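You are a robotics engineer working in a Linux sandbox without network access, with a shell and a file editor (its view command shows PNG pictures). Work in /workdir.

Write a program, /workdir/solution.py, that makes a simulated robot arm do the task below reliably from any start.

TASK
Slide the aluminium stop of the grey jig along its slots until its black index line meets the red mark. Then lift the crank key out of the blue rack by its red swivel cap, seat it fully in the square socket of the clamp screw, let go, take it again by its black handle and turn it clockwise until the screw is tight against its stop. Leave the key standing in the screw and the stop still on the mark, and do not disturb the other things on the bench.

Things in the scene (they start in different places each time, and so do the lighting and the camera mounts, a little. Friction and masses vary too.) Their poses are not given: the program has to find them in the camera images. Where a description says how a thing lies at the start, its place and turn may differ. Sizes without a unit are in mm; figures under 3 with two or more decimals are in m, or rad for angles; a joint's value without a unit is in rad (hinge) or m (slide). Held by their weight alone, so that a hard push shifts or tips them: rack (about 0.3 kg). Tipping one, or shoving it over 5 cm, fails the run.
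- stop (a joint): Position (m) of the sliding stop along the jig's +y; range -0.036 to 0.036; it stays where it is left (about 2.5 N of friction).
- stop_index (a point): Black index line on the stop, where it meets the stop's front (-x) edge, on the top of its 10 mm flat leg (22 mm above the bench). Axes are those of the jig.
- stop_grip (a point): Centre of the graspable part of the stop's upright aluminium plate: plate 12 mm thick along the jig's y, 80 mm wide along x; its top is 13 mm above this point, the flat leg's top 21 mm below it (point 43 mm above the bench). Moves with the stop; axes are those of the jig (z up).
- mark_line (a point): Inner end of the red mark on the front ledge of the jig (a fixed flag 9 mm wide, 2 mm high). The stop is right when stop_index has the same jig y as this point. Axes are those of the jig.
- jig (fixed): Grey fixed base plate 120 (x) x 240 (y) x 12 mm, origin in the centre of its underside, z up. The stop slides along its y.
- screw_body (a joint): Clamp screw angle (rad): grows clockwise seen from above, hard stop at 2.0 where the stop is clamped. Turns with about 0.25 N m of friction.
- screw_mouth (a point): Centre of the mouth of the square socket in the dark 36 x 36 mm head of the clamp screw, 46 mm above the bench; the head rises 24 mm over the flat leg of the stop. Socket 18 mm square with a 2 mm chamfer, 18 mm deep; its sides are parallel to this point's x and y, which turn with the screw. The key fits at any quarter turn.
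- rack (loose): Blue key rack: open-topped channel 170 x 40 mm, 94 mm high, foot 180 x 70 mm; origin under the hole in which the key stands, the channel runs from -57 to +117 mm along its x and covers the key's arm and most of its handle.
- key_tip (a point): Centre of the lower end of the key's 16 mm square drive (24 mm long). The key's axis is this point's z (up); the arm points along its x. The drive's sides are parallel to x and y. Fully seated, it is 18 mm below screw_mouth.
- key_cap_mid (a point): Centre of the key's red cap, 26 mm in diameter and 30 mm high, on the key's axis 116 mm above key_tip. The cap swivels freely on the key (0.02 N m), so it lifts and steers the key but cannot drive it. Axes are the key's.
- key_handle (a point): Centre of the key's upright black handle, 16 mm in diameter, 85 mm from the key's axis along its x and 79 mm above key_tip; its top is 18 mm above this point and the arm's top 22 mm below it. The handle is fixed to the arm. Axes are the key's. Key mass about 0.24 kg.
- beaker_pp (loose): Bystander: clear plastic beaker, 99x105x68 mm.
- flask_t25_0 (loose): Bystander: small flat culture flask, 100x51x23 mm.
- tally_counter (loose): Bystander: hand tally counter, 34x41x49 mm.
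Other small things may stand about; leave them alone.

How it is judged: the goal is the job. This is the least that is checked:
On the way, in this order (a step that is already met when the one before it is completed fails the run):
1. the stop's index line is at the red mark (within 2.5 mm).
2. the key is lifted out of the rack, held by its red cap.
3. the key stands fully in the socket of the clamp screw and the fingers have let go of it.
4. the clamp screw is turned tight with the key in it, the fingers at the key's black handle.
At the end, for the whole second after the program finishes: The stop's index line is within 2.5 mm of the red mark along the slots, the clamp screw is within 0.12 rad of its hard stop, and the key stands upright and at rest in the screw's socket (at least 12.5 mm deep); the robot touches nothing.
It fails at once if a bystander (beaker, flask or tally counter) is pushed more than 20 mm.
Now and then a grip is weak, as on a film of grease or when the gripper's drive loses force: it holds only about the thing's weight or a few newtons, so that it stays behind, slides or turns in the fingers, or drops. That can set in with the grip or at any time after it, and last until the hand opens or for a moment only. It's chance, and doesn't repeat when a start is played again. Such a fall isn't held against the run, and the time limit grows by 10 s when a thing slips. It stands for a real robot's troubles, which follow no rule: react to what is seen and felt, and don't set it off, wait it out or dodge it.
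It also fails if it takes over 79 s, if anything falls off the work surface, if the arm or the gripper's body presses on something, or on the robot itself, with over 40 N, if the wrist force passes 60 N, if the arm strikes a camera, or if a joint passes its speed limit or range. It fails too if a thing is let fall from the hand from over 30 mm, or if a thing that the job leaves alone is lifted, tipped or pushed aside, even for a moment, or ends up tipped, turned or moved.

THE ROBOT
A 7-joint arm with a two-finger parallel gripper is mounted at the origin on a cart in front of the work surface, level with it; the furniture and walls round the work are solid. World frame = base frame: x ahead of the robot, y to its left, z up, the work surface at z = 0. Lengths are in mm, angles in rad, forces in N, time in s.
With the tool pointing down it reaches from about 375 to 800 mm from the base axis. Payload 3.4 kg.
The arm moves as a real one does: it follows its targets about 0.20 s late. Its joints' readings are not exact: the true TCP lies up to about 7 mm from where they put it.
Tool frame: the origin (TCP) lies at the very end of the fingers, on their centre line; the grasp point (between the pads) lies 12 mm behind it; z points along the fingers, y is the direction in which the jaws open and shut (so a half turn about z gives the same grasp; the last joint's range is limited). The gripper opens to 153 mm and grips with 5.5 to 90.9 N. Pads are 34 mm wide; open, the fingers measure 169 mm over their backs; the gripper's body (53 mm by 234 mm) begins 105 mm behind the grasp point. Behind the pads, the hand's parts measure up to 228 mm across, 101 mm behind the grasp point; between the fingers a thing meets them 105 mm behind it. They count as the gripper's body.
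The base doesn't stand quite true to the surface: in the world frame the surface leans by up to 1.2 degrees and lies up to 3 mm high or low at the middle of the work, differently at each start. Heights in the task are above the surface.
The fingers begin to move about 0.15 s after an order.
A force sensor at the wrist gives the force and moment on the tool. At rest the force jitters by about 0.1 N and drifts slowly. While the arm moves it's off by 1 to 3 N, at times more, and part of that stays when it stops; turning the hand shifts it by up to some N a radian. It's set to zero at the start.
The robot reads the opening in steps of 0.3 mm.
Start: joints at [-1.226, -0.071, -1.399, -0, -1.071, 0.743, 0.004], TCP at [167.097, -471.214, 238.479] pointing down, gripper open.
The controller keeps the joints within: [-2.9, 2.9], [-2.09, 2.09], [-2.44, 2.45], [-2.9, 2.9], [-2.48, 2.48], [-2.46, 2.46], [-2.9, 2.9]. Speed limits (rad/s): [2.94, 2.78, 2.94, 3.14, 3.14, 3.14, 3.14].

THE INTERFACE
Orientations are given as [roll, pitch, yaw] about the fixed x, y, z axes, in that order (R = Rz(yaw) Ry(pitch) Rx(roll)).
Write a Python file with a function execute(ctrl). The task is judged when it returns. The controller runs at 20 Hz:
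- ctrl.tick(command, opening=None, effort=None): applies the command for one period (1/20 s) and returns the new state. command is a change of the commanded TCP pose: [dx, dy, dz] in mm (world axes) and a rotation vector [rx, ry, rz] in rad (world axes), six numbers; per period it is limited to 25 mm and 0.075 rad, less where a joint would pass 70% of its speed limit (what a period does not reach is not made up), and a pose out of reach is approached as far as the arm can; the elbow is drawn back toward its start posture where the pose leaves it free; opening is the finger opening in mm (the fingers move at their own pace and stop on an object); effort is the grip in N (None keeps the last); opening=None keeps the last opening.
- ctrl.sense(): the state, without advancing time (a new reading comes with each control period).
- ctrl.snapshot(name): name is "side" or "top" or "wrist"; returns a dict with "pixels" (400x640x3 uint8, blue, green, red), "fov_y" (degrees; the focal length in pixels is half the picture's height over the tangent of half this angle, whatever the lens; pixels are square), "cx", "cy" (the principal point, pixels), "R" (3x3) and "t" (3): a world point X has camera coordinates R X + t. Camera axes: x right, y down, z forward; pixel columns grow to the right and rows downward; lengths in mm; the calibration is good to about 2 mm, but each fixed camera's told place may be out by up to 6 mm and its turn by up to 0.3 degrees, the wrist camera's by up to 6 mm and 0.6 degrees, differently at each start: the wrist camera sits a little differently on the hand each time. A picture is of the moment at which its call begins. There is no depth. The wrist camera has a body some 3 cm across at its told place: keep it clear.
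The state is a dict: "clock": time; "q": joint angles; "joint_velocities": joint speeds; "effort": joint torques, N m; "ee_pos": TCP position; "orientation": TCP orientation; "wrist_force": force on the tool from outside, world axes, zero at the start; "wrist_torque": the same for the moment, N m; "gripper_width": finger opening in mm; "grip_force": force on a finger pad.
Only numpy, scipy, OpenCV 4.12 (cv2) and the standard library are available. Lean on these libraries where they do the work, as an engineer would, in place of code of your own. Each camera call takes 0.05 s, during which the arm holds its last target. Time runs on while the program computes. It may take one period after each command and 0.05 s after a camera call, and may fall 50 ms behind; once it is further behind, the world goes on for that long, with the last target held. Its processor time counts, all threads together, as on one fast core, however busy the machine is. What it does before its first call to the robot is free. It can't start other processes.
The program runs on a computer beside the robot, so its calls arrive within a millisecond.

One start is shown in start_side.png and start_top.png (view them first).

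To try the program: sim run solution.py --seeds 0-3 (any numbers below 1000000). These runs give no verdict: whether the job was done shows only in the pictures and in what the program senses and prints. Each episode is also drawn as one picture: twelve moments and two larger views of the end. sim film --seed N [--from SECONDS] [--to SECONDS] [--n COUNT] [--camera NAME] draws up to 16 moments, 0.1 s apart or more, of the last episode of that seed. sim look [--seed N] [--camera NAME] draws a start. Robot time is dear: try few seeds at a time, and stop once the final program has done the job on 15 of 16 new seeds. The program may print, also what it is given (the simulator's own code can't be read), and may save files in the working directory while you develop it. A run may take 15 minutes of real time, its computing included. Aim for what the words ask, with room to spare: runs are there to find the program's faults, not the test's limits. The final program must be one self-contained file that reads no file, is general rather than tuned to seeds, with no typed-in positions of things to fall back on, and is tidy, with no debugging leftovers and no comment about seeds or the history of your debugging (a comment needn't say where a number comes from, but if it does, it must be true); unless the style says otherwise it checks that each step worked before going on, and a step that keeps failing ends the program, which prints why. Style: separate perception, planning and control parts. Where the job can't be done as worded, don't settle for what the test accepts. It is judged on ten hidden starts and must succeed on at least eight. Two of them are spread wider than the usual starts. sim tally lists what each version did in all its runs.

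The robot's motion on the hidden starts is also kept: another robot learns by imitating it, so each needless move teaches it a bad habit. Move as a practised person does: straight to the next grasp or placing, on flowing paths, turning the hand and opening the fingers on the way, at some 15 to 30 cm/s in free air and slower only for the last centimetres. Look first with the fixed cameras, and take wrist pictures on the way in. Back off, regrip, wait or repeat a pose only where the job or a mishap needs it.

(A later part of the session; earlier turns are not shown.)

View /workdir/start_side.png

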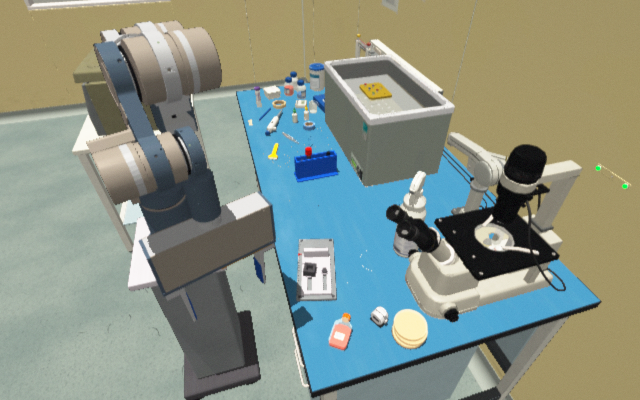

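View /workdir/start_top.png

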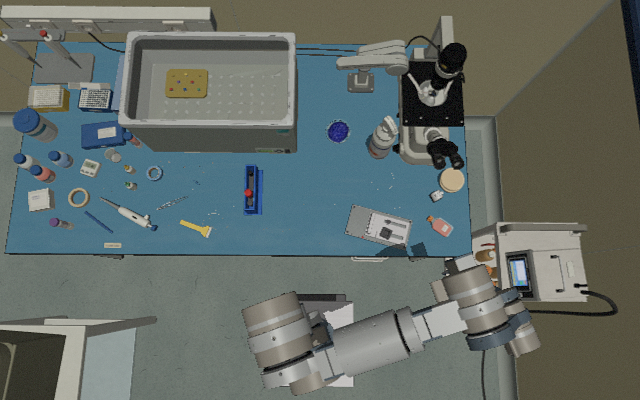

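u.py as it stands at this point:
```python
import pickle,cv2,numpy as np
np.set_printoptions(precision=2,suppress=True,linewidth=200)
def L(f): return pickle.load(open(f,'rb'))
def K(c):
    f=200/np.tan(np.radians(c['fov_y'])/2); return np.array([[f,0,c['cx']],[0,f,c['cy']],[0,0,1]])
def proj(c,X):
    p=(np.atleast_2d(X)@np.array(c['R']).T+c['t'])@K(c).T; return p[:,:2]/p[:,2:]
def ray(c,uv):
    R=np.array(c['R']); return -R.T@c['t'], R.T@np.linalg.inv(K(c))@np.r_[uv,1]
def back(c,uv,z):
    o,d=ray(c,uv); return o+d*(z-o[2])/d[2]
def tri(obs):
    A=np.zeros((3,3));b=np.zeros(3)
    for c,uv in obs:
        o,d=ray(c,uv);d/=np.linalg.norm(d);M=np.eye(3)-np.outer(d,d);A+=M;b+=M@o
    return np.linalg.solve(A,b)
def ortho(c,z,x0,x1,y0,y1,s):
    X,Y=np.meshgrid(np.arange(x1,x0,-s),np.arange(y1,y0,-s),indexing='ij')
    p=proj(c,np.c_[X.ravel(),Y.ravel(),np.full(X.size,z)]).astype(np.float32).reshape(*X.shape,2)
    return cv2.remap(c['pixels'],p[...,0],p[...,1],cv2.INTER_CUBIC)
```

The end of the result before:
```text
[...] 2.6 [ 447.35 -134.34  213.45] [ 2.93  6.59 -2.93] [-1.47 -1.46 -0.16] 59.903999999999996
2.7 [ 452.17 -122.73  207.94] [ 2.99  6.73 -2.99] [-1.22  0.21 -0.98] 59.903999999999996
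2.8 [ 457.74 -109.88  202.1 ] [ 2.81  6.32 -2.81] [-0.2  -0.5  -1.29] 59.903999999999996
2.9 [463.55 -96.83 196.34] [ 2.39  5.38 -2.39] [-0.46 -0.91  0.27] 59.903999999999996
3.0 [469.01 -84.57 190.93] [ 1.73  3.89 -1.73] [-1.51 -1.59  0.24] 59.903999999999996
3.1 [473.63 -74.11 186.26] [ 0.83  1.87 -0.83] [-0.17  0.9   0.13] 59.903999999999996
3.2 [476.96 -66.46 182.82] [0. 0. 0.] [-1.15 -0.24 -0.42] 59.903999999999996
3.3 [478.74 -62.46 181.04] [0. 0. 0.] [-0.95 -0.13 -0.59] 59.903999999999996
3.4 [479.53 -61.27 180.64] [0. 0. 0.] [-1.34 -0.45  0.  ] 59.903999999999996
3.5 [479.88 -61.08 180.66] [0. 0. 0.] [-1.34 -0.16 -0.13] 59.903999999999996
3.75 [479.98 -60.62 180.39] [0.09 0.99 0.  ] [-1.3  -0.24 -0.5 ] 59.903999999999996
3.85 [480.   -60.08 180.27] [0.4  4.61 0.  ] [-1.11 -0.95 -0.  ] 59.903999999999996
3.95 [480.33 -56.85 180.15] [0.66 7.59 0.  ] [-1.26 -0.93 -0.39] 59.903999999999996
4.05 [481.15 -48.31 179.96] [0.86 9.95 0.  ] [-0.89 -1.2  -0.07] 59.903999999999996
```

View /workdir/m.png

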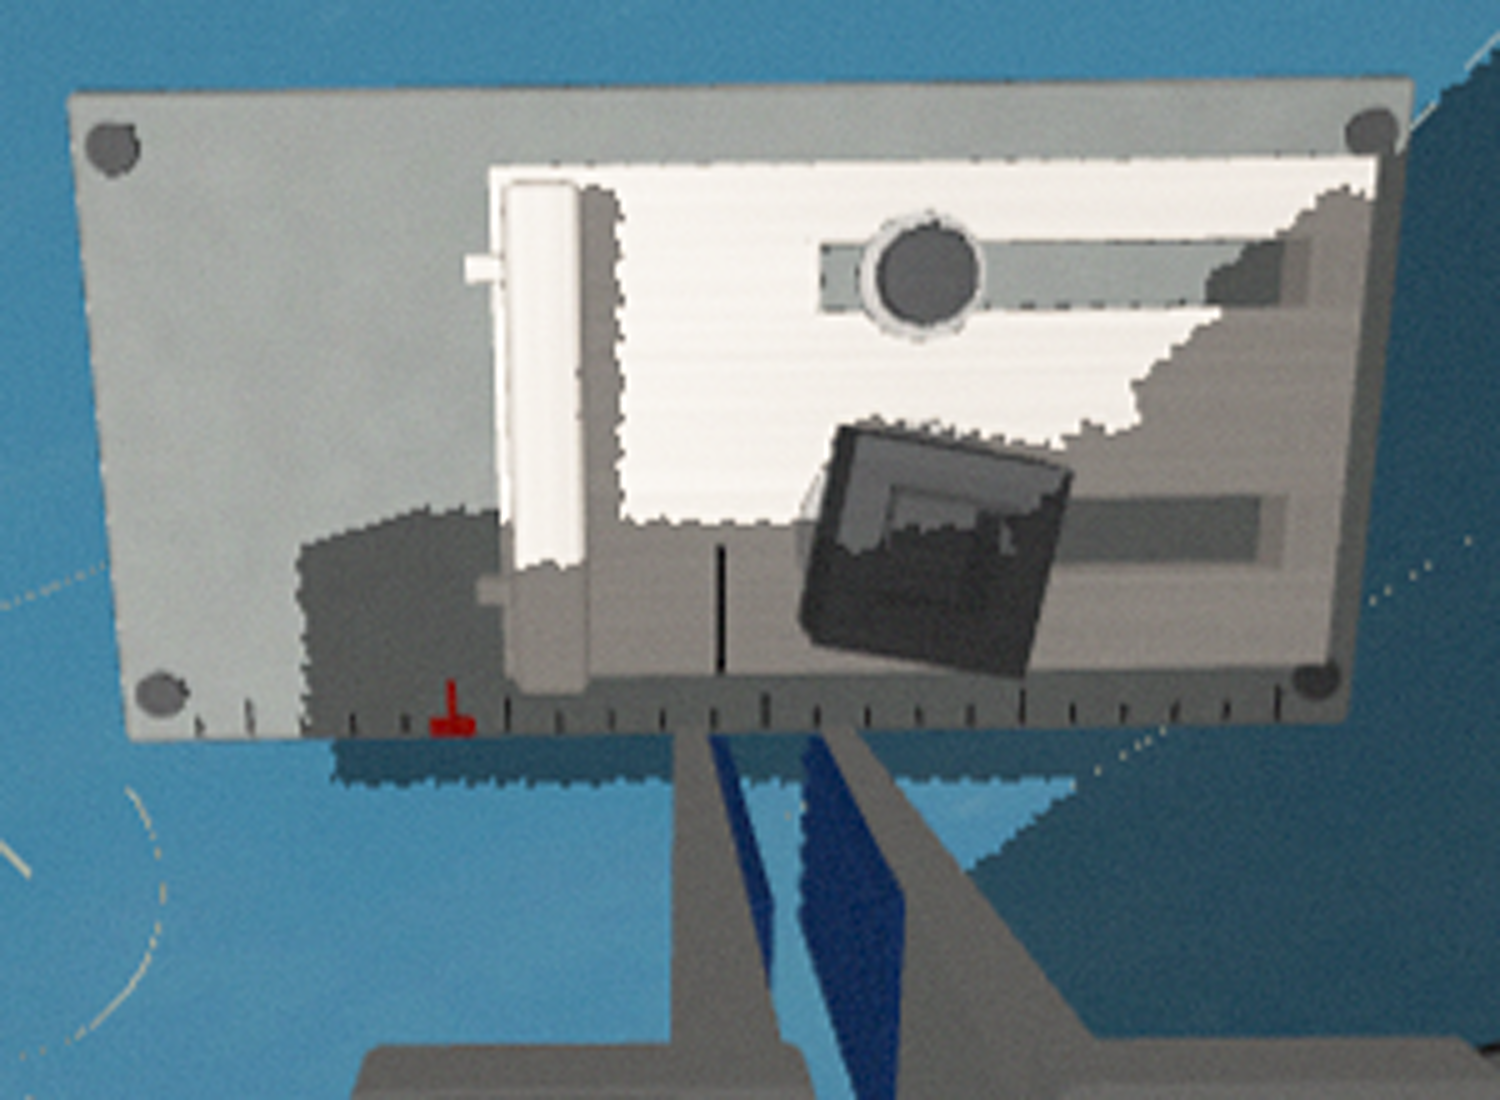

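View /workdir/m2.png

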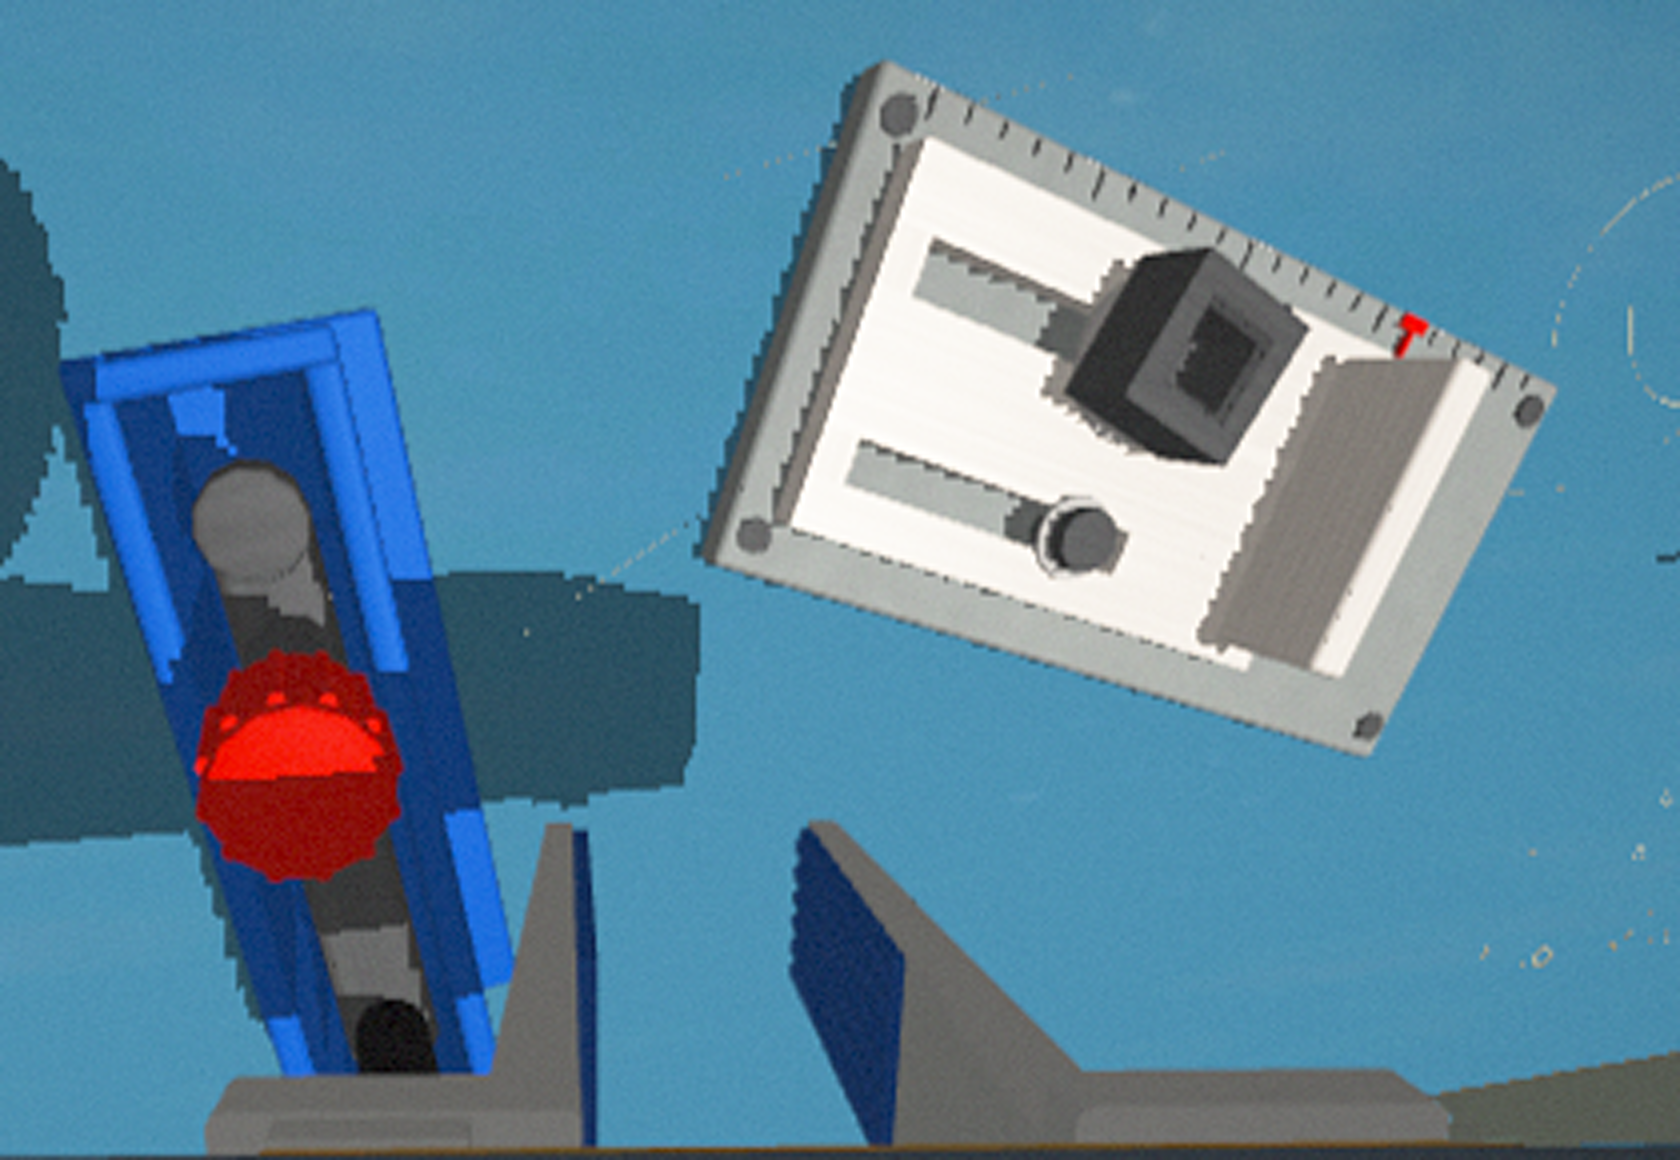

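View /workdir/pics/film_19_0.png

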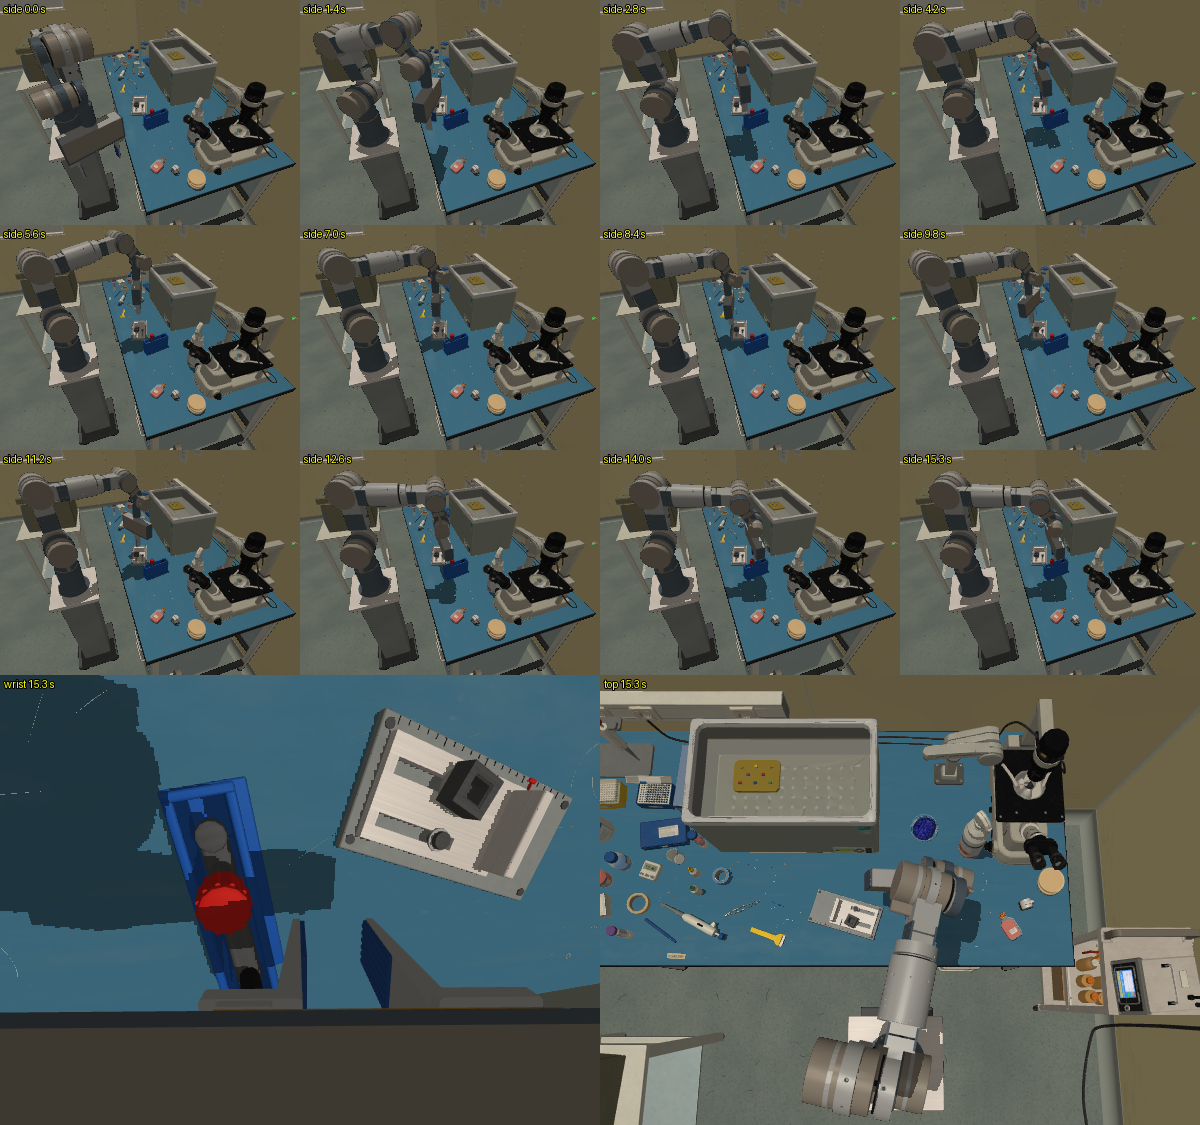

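```bash
cd /workdir; cat > a.py <<'E'
from u import *
from scipy.spatial.transform import Rotation as Ro
log,sh=L('data/p1.pkl')
for s,w,_,_ in sh:
    R=Ro.from_euler('xyz',s['orientation']).as_matrix(); o=-w['R'].T@w['t']
    print(R.T@(o-s['ee_pos']), np.degrees(Ro.from_matrix(w['R']@R).as_euler('xyz')))
# straightness of the body's edge
for k in (1,3,4):
    im=sh[k][1]['pixels'].astype(float)
    xs=np.r_[60:190:4,590:636:4] ;ys=[]
    for x in np.r_[60:636:24]:
        c=im[298:325,x-3:x+4].mean(1); f=c[:,2]-c[:,0]; g=np.diff(f); i=np.argmax(g[1:-1])+1; ys.append(298+i+.5+(g[i+1]-g[i-1])/(g[i-1:i+2].sum()))
    x=np.r_[60:636:24]; print(np.array(ys)-np.polyval(np.polyfit(x,ys,1),x))
for s in range(3):
    d=L(f'data/s{s}.pkl'); im=d['top']['pixels'].astype(float); X=np.r_[20:350:15];ys=[]
    for x in X:
        c=im[235:275,x-1:x+2].mean(1); f=c[:,0]-c[:,2]; g=-np.diff(f); i=np.argmax(g[1:-1])+1; ys.append(i+(g[i+1]-g[i-1])/(g[i-1:i+2].sum()))
    print(np.array(ys)-np.polyval(np.polyfit(X,ys,1),X))
ims=[L(f'data/s{i}.pkl')['wrist']['pixels'][190:330] for i in range(6)]
cv2.imwrite('m.png',cv2.resize(np.vstack(ims),None,fx=2.4,fy=2.4,interpolation=cv2.INTER_CUBIC))
im=sh[2][1]['pixels'][200:310,270:480]
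cv2.imwrite('m2.png',cv2.resize(im,None,fx=8,fy=8,interpolation=cv2.INTER_NEAREST))
E
python3 a.py
```

View /workdir/m.png

View /workdir/m2.png

```text
[ -76.2    22.09 -207.3 ] [ -0.01 -13.59  90.05]
[ -76.2    22.09 -207.31] [ -0.01 -13.59  90.05]
[ -76.2    22.09 -207.3 ] [ -0.01 -13.59  90.05]
[ -76.2    22.09 -207.31] [ -0.01 -13.59  90.05]
[ -76.2    22.09 -207.31] [ -0.01 -13.59  90.05]
[ -76.2    22.09 -207.3 ] [ -0.01 -13.59  90.05]
[ -76.2    22.1  -207.31] [ -0.01 -13.59  90.05]
[-0.23  0.02  0.23  0.03 -0.09 -0.06  0.06  0.19  0.06 -0.08 -0.25  0.07  0.21 -0.05 -0.14 -0.03  0.09  0.16 -0.08 -0.11 -0.12  0.16  0.05 -0.07]
[-3.11 -3.84 -4.3  -4.99 -5.64 -6.34  7.37  6.72  5.88  5.15  4.55  4.03  3.41  2.66  1.81  1.15  0.44  0.02 -0.82 -1.52 -2.21 -2.91 -3.38 -4.14]
[  4.75   4.55   4.37 -10.16 -10.21   3.28 -10.88   3.03   2.79   2.39   1.93   1.96   1.75   1.38   1.12   0.67   0.59   0.3    0.1   -0.28  -0.44  -0.83  -0.94  -1.2 ]
[-0.13 -0.11  0.03  0.07  0.03  0.    0.07  0.04  0.04  0.04  0.07  0.02 -0.01 -0.06 -0.04 -0.05  0.    0.02 -0.02 -0.03  0.03 -0.03]
[  1.18   0.95   0.93   0.98   0.89   0.83 -10.43   0.73   0.67   0.66   0.6    0.41   0.32   0.32   0.29   0.31   0.19   0.23   0.14  -0.14  -0.06  -0.01]
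[  1.18   1.02   0.97   1.05   0.89   0.84 -10.76   0.81   0.65   0.51   0.56   0.47   0.45   0.39   0.34   0.34   0.18   0.17   0.14   0.01   0.    -0.21]
```

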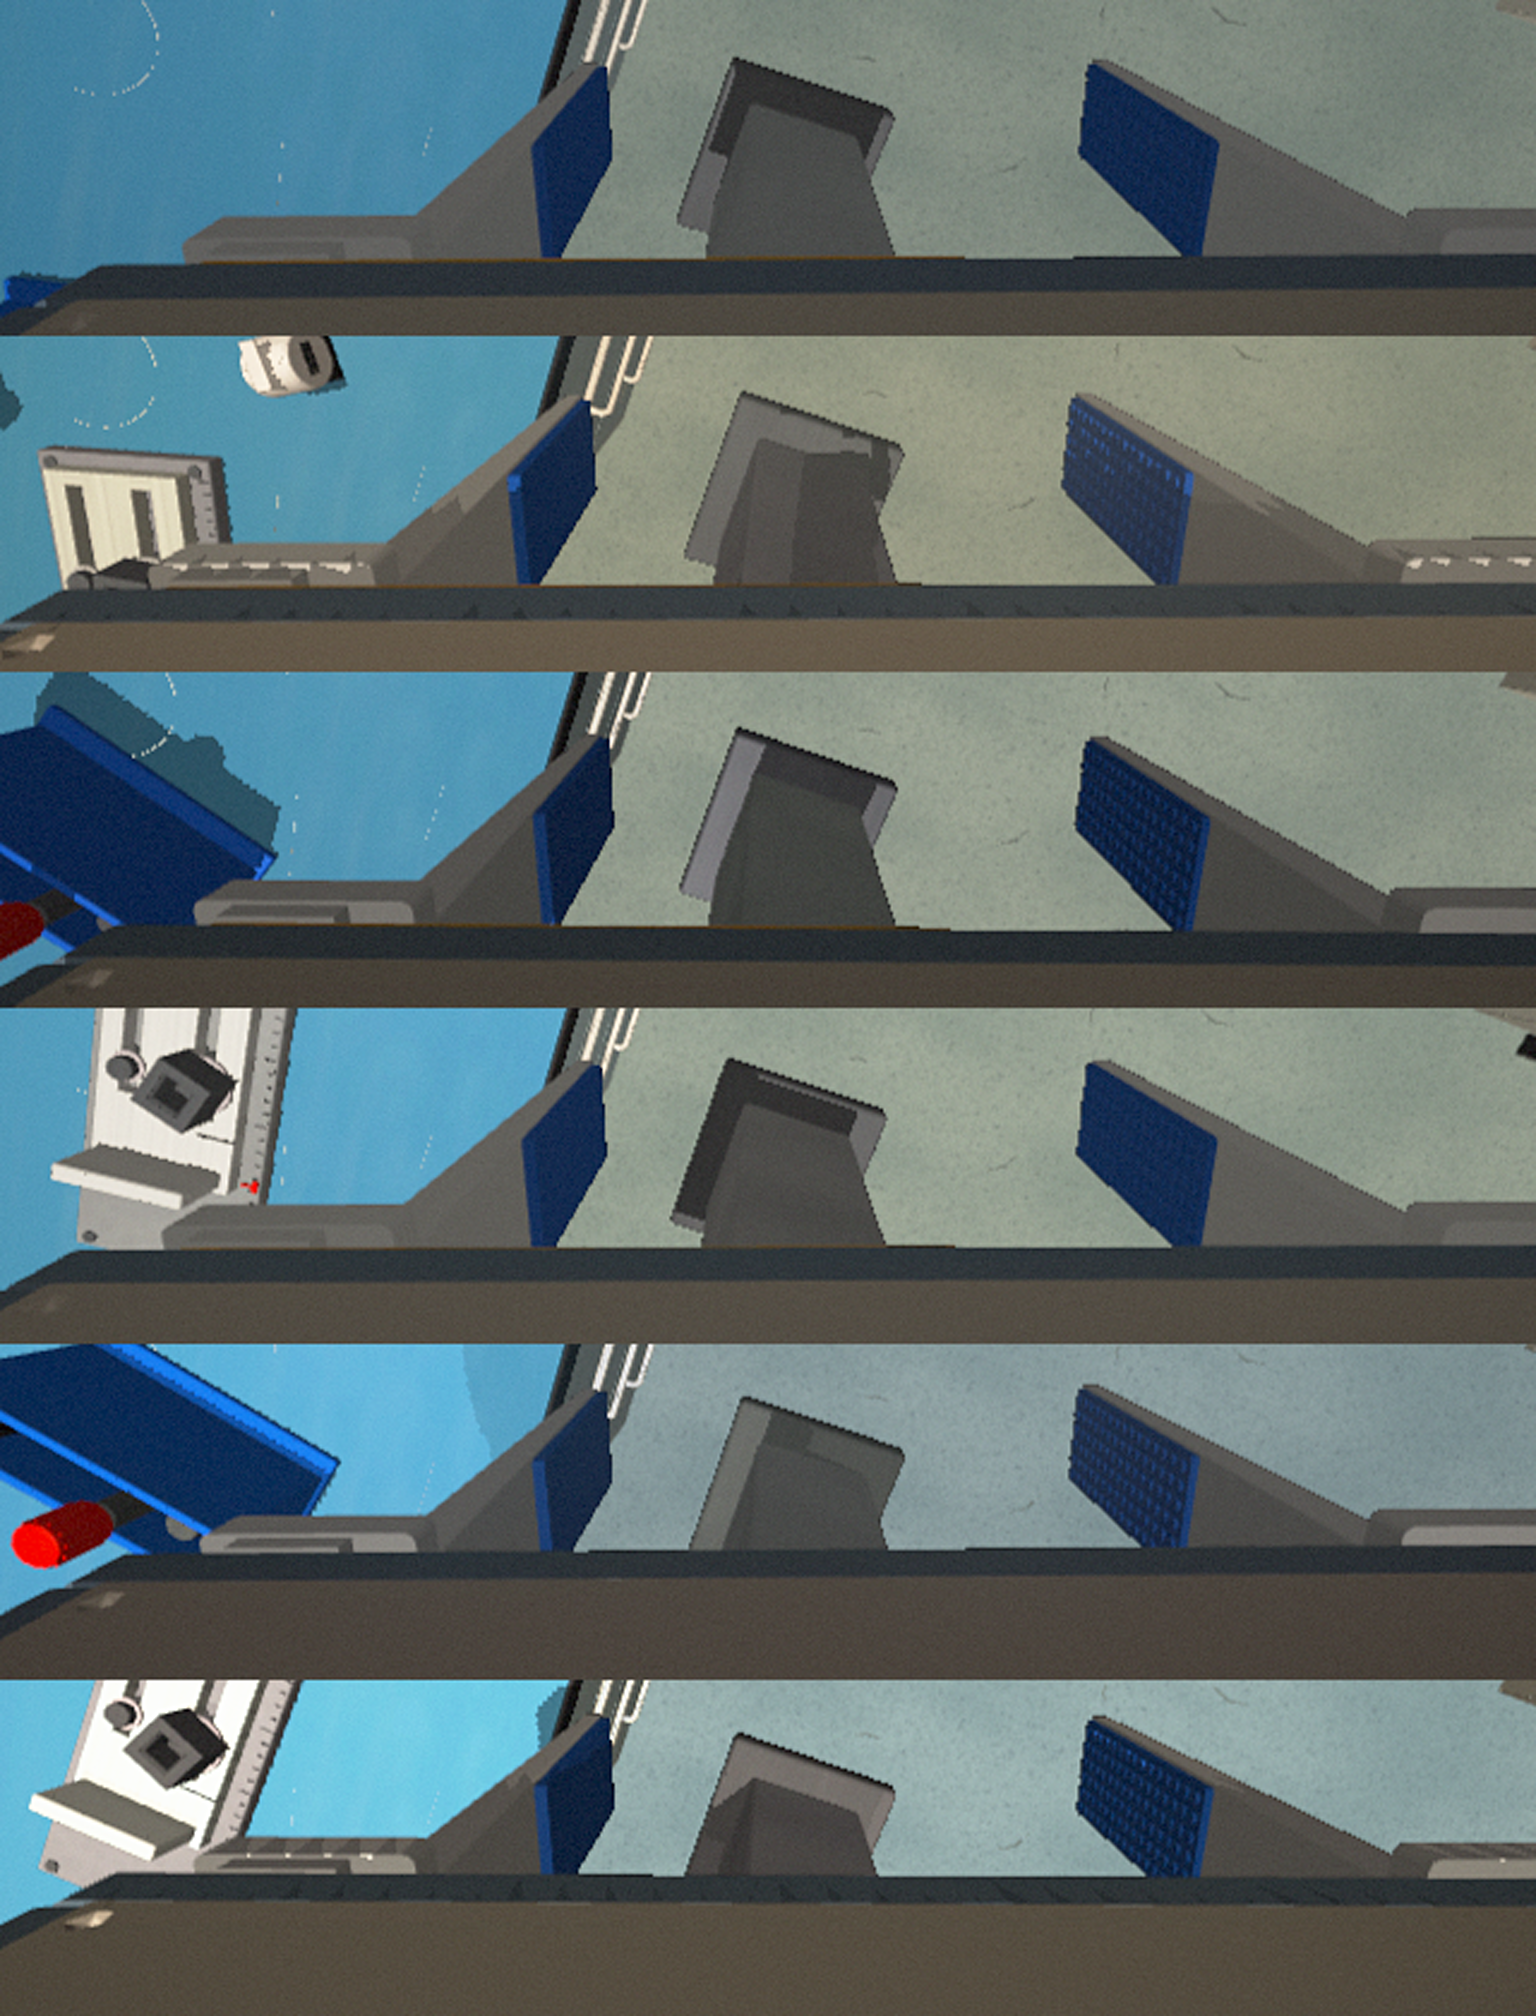

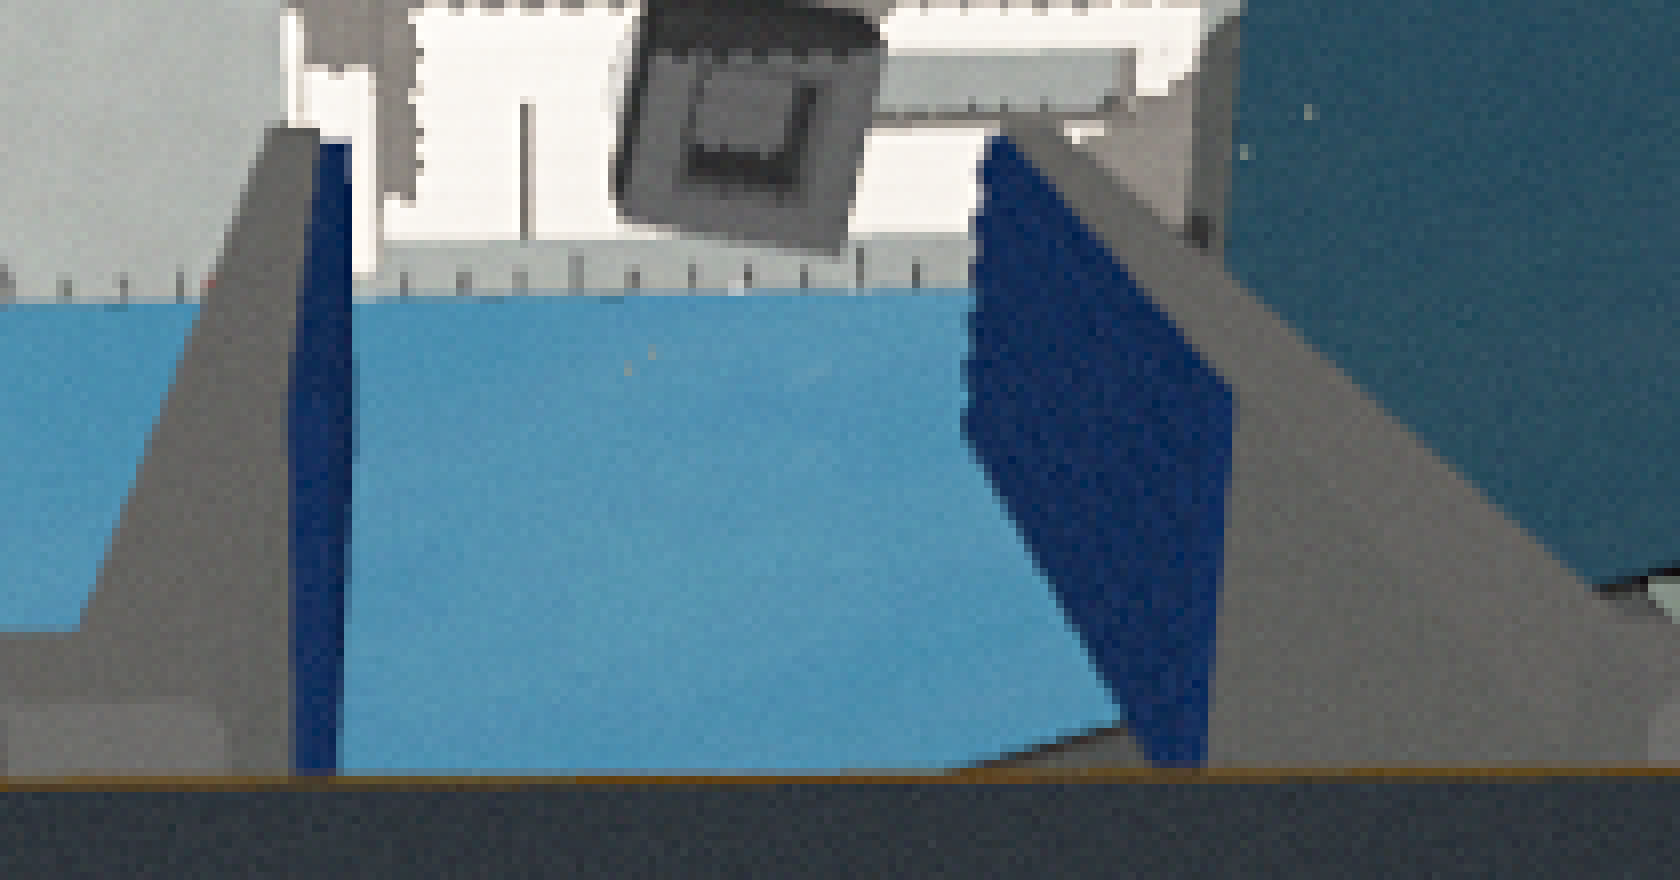

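```bash
cd /workdir; cat > a.py <<'E'
from u import *
from scipy.spatial.transform import Rotation as Ro
from scipy.optimize import least_squares
D=[L(f'data/s{i}.pkl') for i in range(16)]
def box(lo,hi): return np.array([[x,y,z] for x in (lo[0],hi[0]) for y in (lo[1],hi[1]) for z in (lo[2],hi[2])],float)
s=D[0]['state'];w=D[0]['wrist'];Rt=Ro.from_euler('xyz',s['orientation']).as_matrix()
R0=w['R']@Rt;c0=Rt.T@(-w['R'].T@w['t']-s['ee_pos']);KK=K(w)
def P(X,e):
    p=((X-c0-e[:3])@(Ro.from_rotvec(e[3:]).as_matrix()@R0).T)@KK.T;return p[:,:2]/p[:,2:]
def pads(g,W): return [box((-17-g[4],s*(W/2+g[0]),-g[2]),(17+g[4],s*(W/2+g[1]),-g[3])) for s in (1,-1)]
def meas(im,uv,n,r):
    t=np.arange(-r-3,r+3.01,.5); p=(uv[:,None]+n[:,None]*t[None,:,None]).astype(np.float32)
    c=cv2.remap(im.astype(np.float32),p[...,0],p[...,1],cv2.INTER_LINEAR)
    m=((c[...,1]<.68*c[...,0])&(c[...,2]<.55*c[...,0])).astype(float)
    k=np.r_[np.ones(4),0,-np.ones(4)]/4
    sc=np.array([np.correlate(a,k,'same') for a in m]);sc[:,:6]=0;sc[:,-6:]=0
    i=np.argmax(sc-.01*abs(t),1);ar=np.arange(len(i));ok=sc[ar,i]>.9;i=np.clip(i,4,len(t)-5)
    seg=c[ar[:,None],i[:,None]+np.arange(-4,5)];d=seg[:,0]-seg[:,-1]
    al=np.clip(np.einsum('nkc,nc->nk',seg-seg[:,-1:],d)/((d*d).sum(1)[:,None]+1),0,1)
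    off=t[i]-2.25+al.sum(1)*.5
    return uv+n*off[:,None],ok
g=np.array([0,3,45,0,0.]);E=np.zeros((16,6))
X=back({'R':R0,'t':-R0@c0,'fov_y':w['fov_y'],'cx':w['cx'],'cy':w['cy']},(455,215),0);print(X)
for r in (14,10,5,3,2):
    obs=[]
    for d,e in zip(D,E):
        o=[]
        for j,V in enumerate(pads(g,d['state']['gripper_width'])):
            uv=P(V,e);h=cv2.convexHull(uv.astype(np.float32),returnPoints=False).ravel()
            for a,b in zip(h,np.roll(h,-1)):
                l=np.linalg.norm(uv[b]-uv[a])
                if l<8: continue
                f=np.linspace(2.5/l,1-2.5/l,int(l/1.5));n=(uv[b]-uv[a])[::-1]*[1,-1]/l
                if n@(uv[a]-uv.mean(0))<0:n=-n
                q=P(V[a]+f[:,None]*(V[b]-V[a]),e);m,ok=meas(d['wrist']['pixels'],q,np.tile(n,(len(f),1)),r);ok&=q[:,1]<286
                o+=[(j*8+a,j*8+b,ff,*mm,*n) for ff,mm in zip(f[ok],m[ok])]
        obs.append(np.array(o))
    def res(x):
        out=[]
        for k,o in enumerate(obs):
            e=x[5+6*k:11+6*k];V=np.vstack(pads(x[:5],D[k]['state']['gripper_width']));A=V[o[:,0].astype(int)];B=V[o[:,1].astype(int)]
            out+=[((P(A+o[:,2:3]*(B-A),e)-o[:,3:5])*o[:,5:7]).sum(1),e/[3,3,3,.005,.005,.005]*.5]
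        return np.concatenate(out)
    S=least_squares(res,np.r_[g,E.ravel()],loss='soft_l1',f_scale=.5,x_scale='jac',max_nfev=15);g=S.x[:5];E=S.x[5:].reshape(16,6);print(r,g,np.std(S.fun),[len(o) for o in obs][:5])
print(np.c_[E[:,:3],np.degrees(E[:,3:])]);print(E.mean(0))
ims=[]
for k in (0,1,5):
    im=cv2.resize(D[k]['wrist']['pixels'],None,fx=5,fy=5,interpolation=cv2.INTER_NEAREST)
    for V in pads(g,152.9):
        cv2.polylines(im,[cv2.convexHull((P(V,E[k])*5+2).astype(np.int32))],True,(0,255,255))
    ims.append(im[1020:1520,1000:2600])
cv2.imwrite('m.png',np.vstack(ims))
E
python3 a.py
```

View /workdir/m.png

```text
[-12.73 -80.4    0.  ]
14 [ 0.27  3.37 53.37 -0.48 -1.3 ] 3.557707983691021 [176, 125, 177, 182, 205]
10 [ 0.    3.83 56.35 -2.45 -1.73] 1.3735743809253735 [222, 164, 220, 235, 215]
5 [-1.35  2.71 62.75  5.51 -2.1 ] 0.5443205284154183 [220, 153, 221, 236, 217]
3 [-1.37  2.7  62.85  5.61 -2.1 ] 0.35989923660482287 [222, 150, 219, 234, 212]
2 [-1.38  2.64 62.98  5.67 -2.07] 0.2624252663795676 [222, 149, 219, 234, 211]
[[-2.15  2.38  1.53 -0.09 -0.49 -0.34]
 [-2.42 -3.6   0.51 -0.12 -0.18  0.94]
 [-3.57  0.12 -0.89  0.08  0.13  0.26]
 [ 1.58  0.27  2.24 -0.17 -0.28 -0.12]
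 [ 2.99 -0.57 -4.96 -0.26 -0.05 -0.36]
 [ 5.33  1.09 -2.49 -0.03 -0.04  0.21]
 [ 1.14  1.73  4.08 -0.2  -0.22 -0.21]
 [ 1.66 -2.98  0.83 -0.41  0.2  -0.36]
 [-0.66 -2.96  1.18  0.02  0.2   0.3 ]
 [-0.46 -2.14 -4.66  0.09  0.15 -1.94]
 [-2.24 -4.06 -3.26 -0.05 -0.19 -0.27]
 [-3.08  0.33 -2.46 -0.2   0.36  0.14]
 [ 2.7  -0.22  3.74  0.   -0.31  0.06]
 [ 0.4   2.23  2.84  0.19  0.13  0.1 ]
 [-2.68 -3.69 -4.72  0.03  0.42 -1.53]
 [ 3.32 -5.1   2.99 -0.66 -0.33 -0.03]]
[ 0.12 -1.07 -0.22 -0.   -0.   -0.  ]
```

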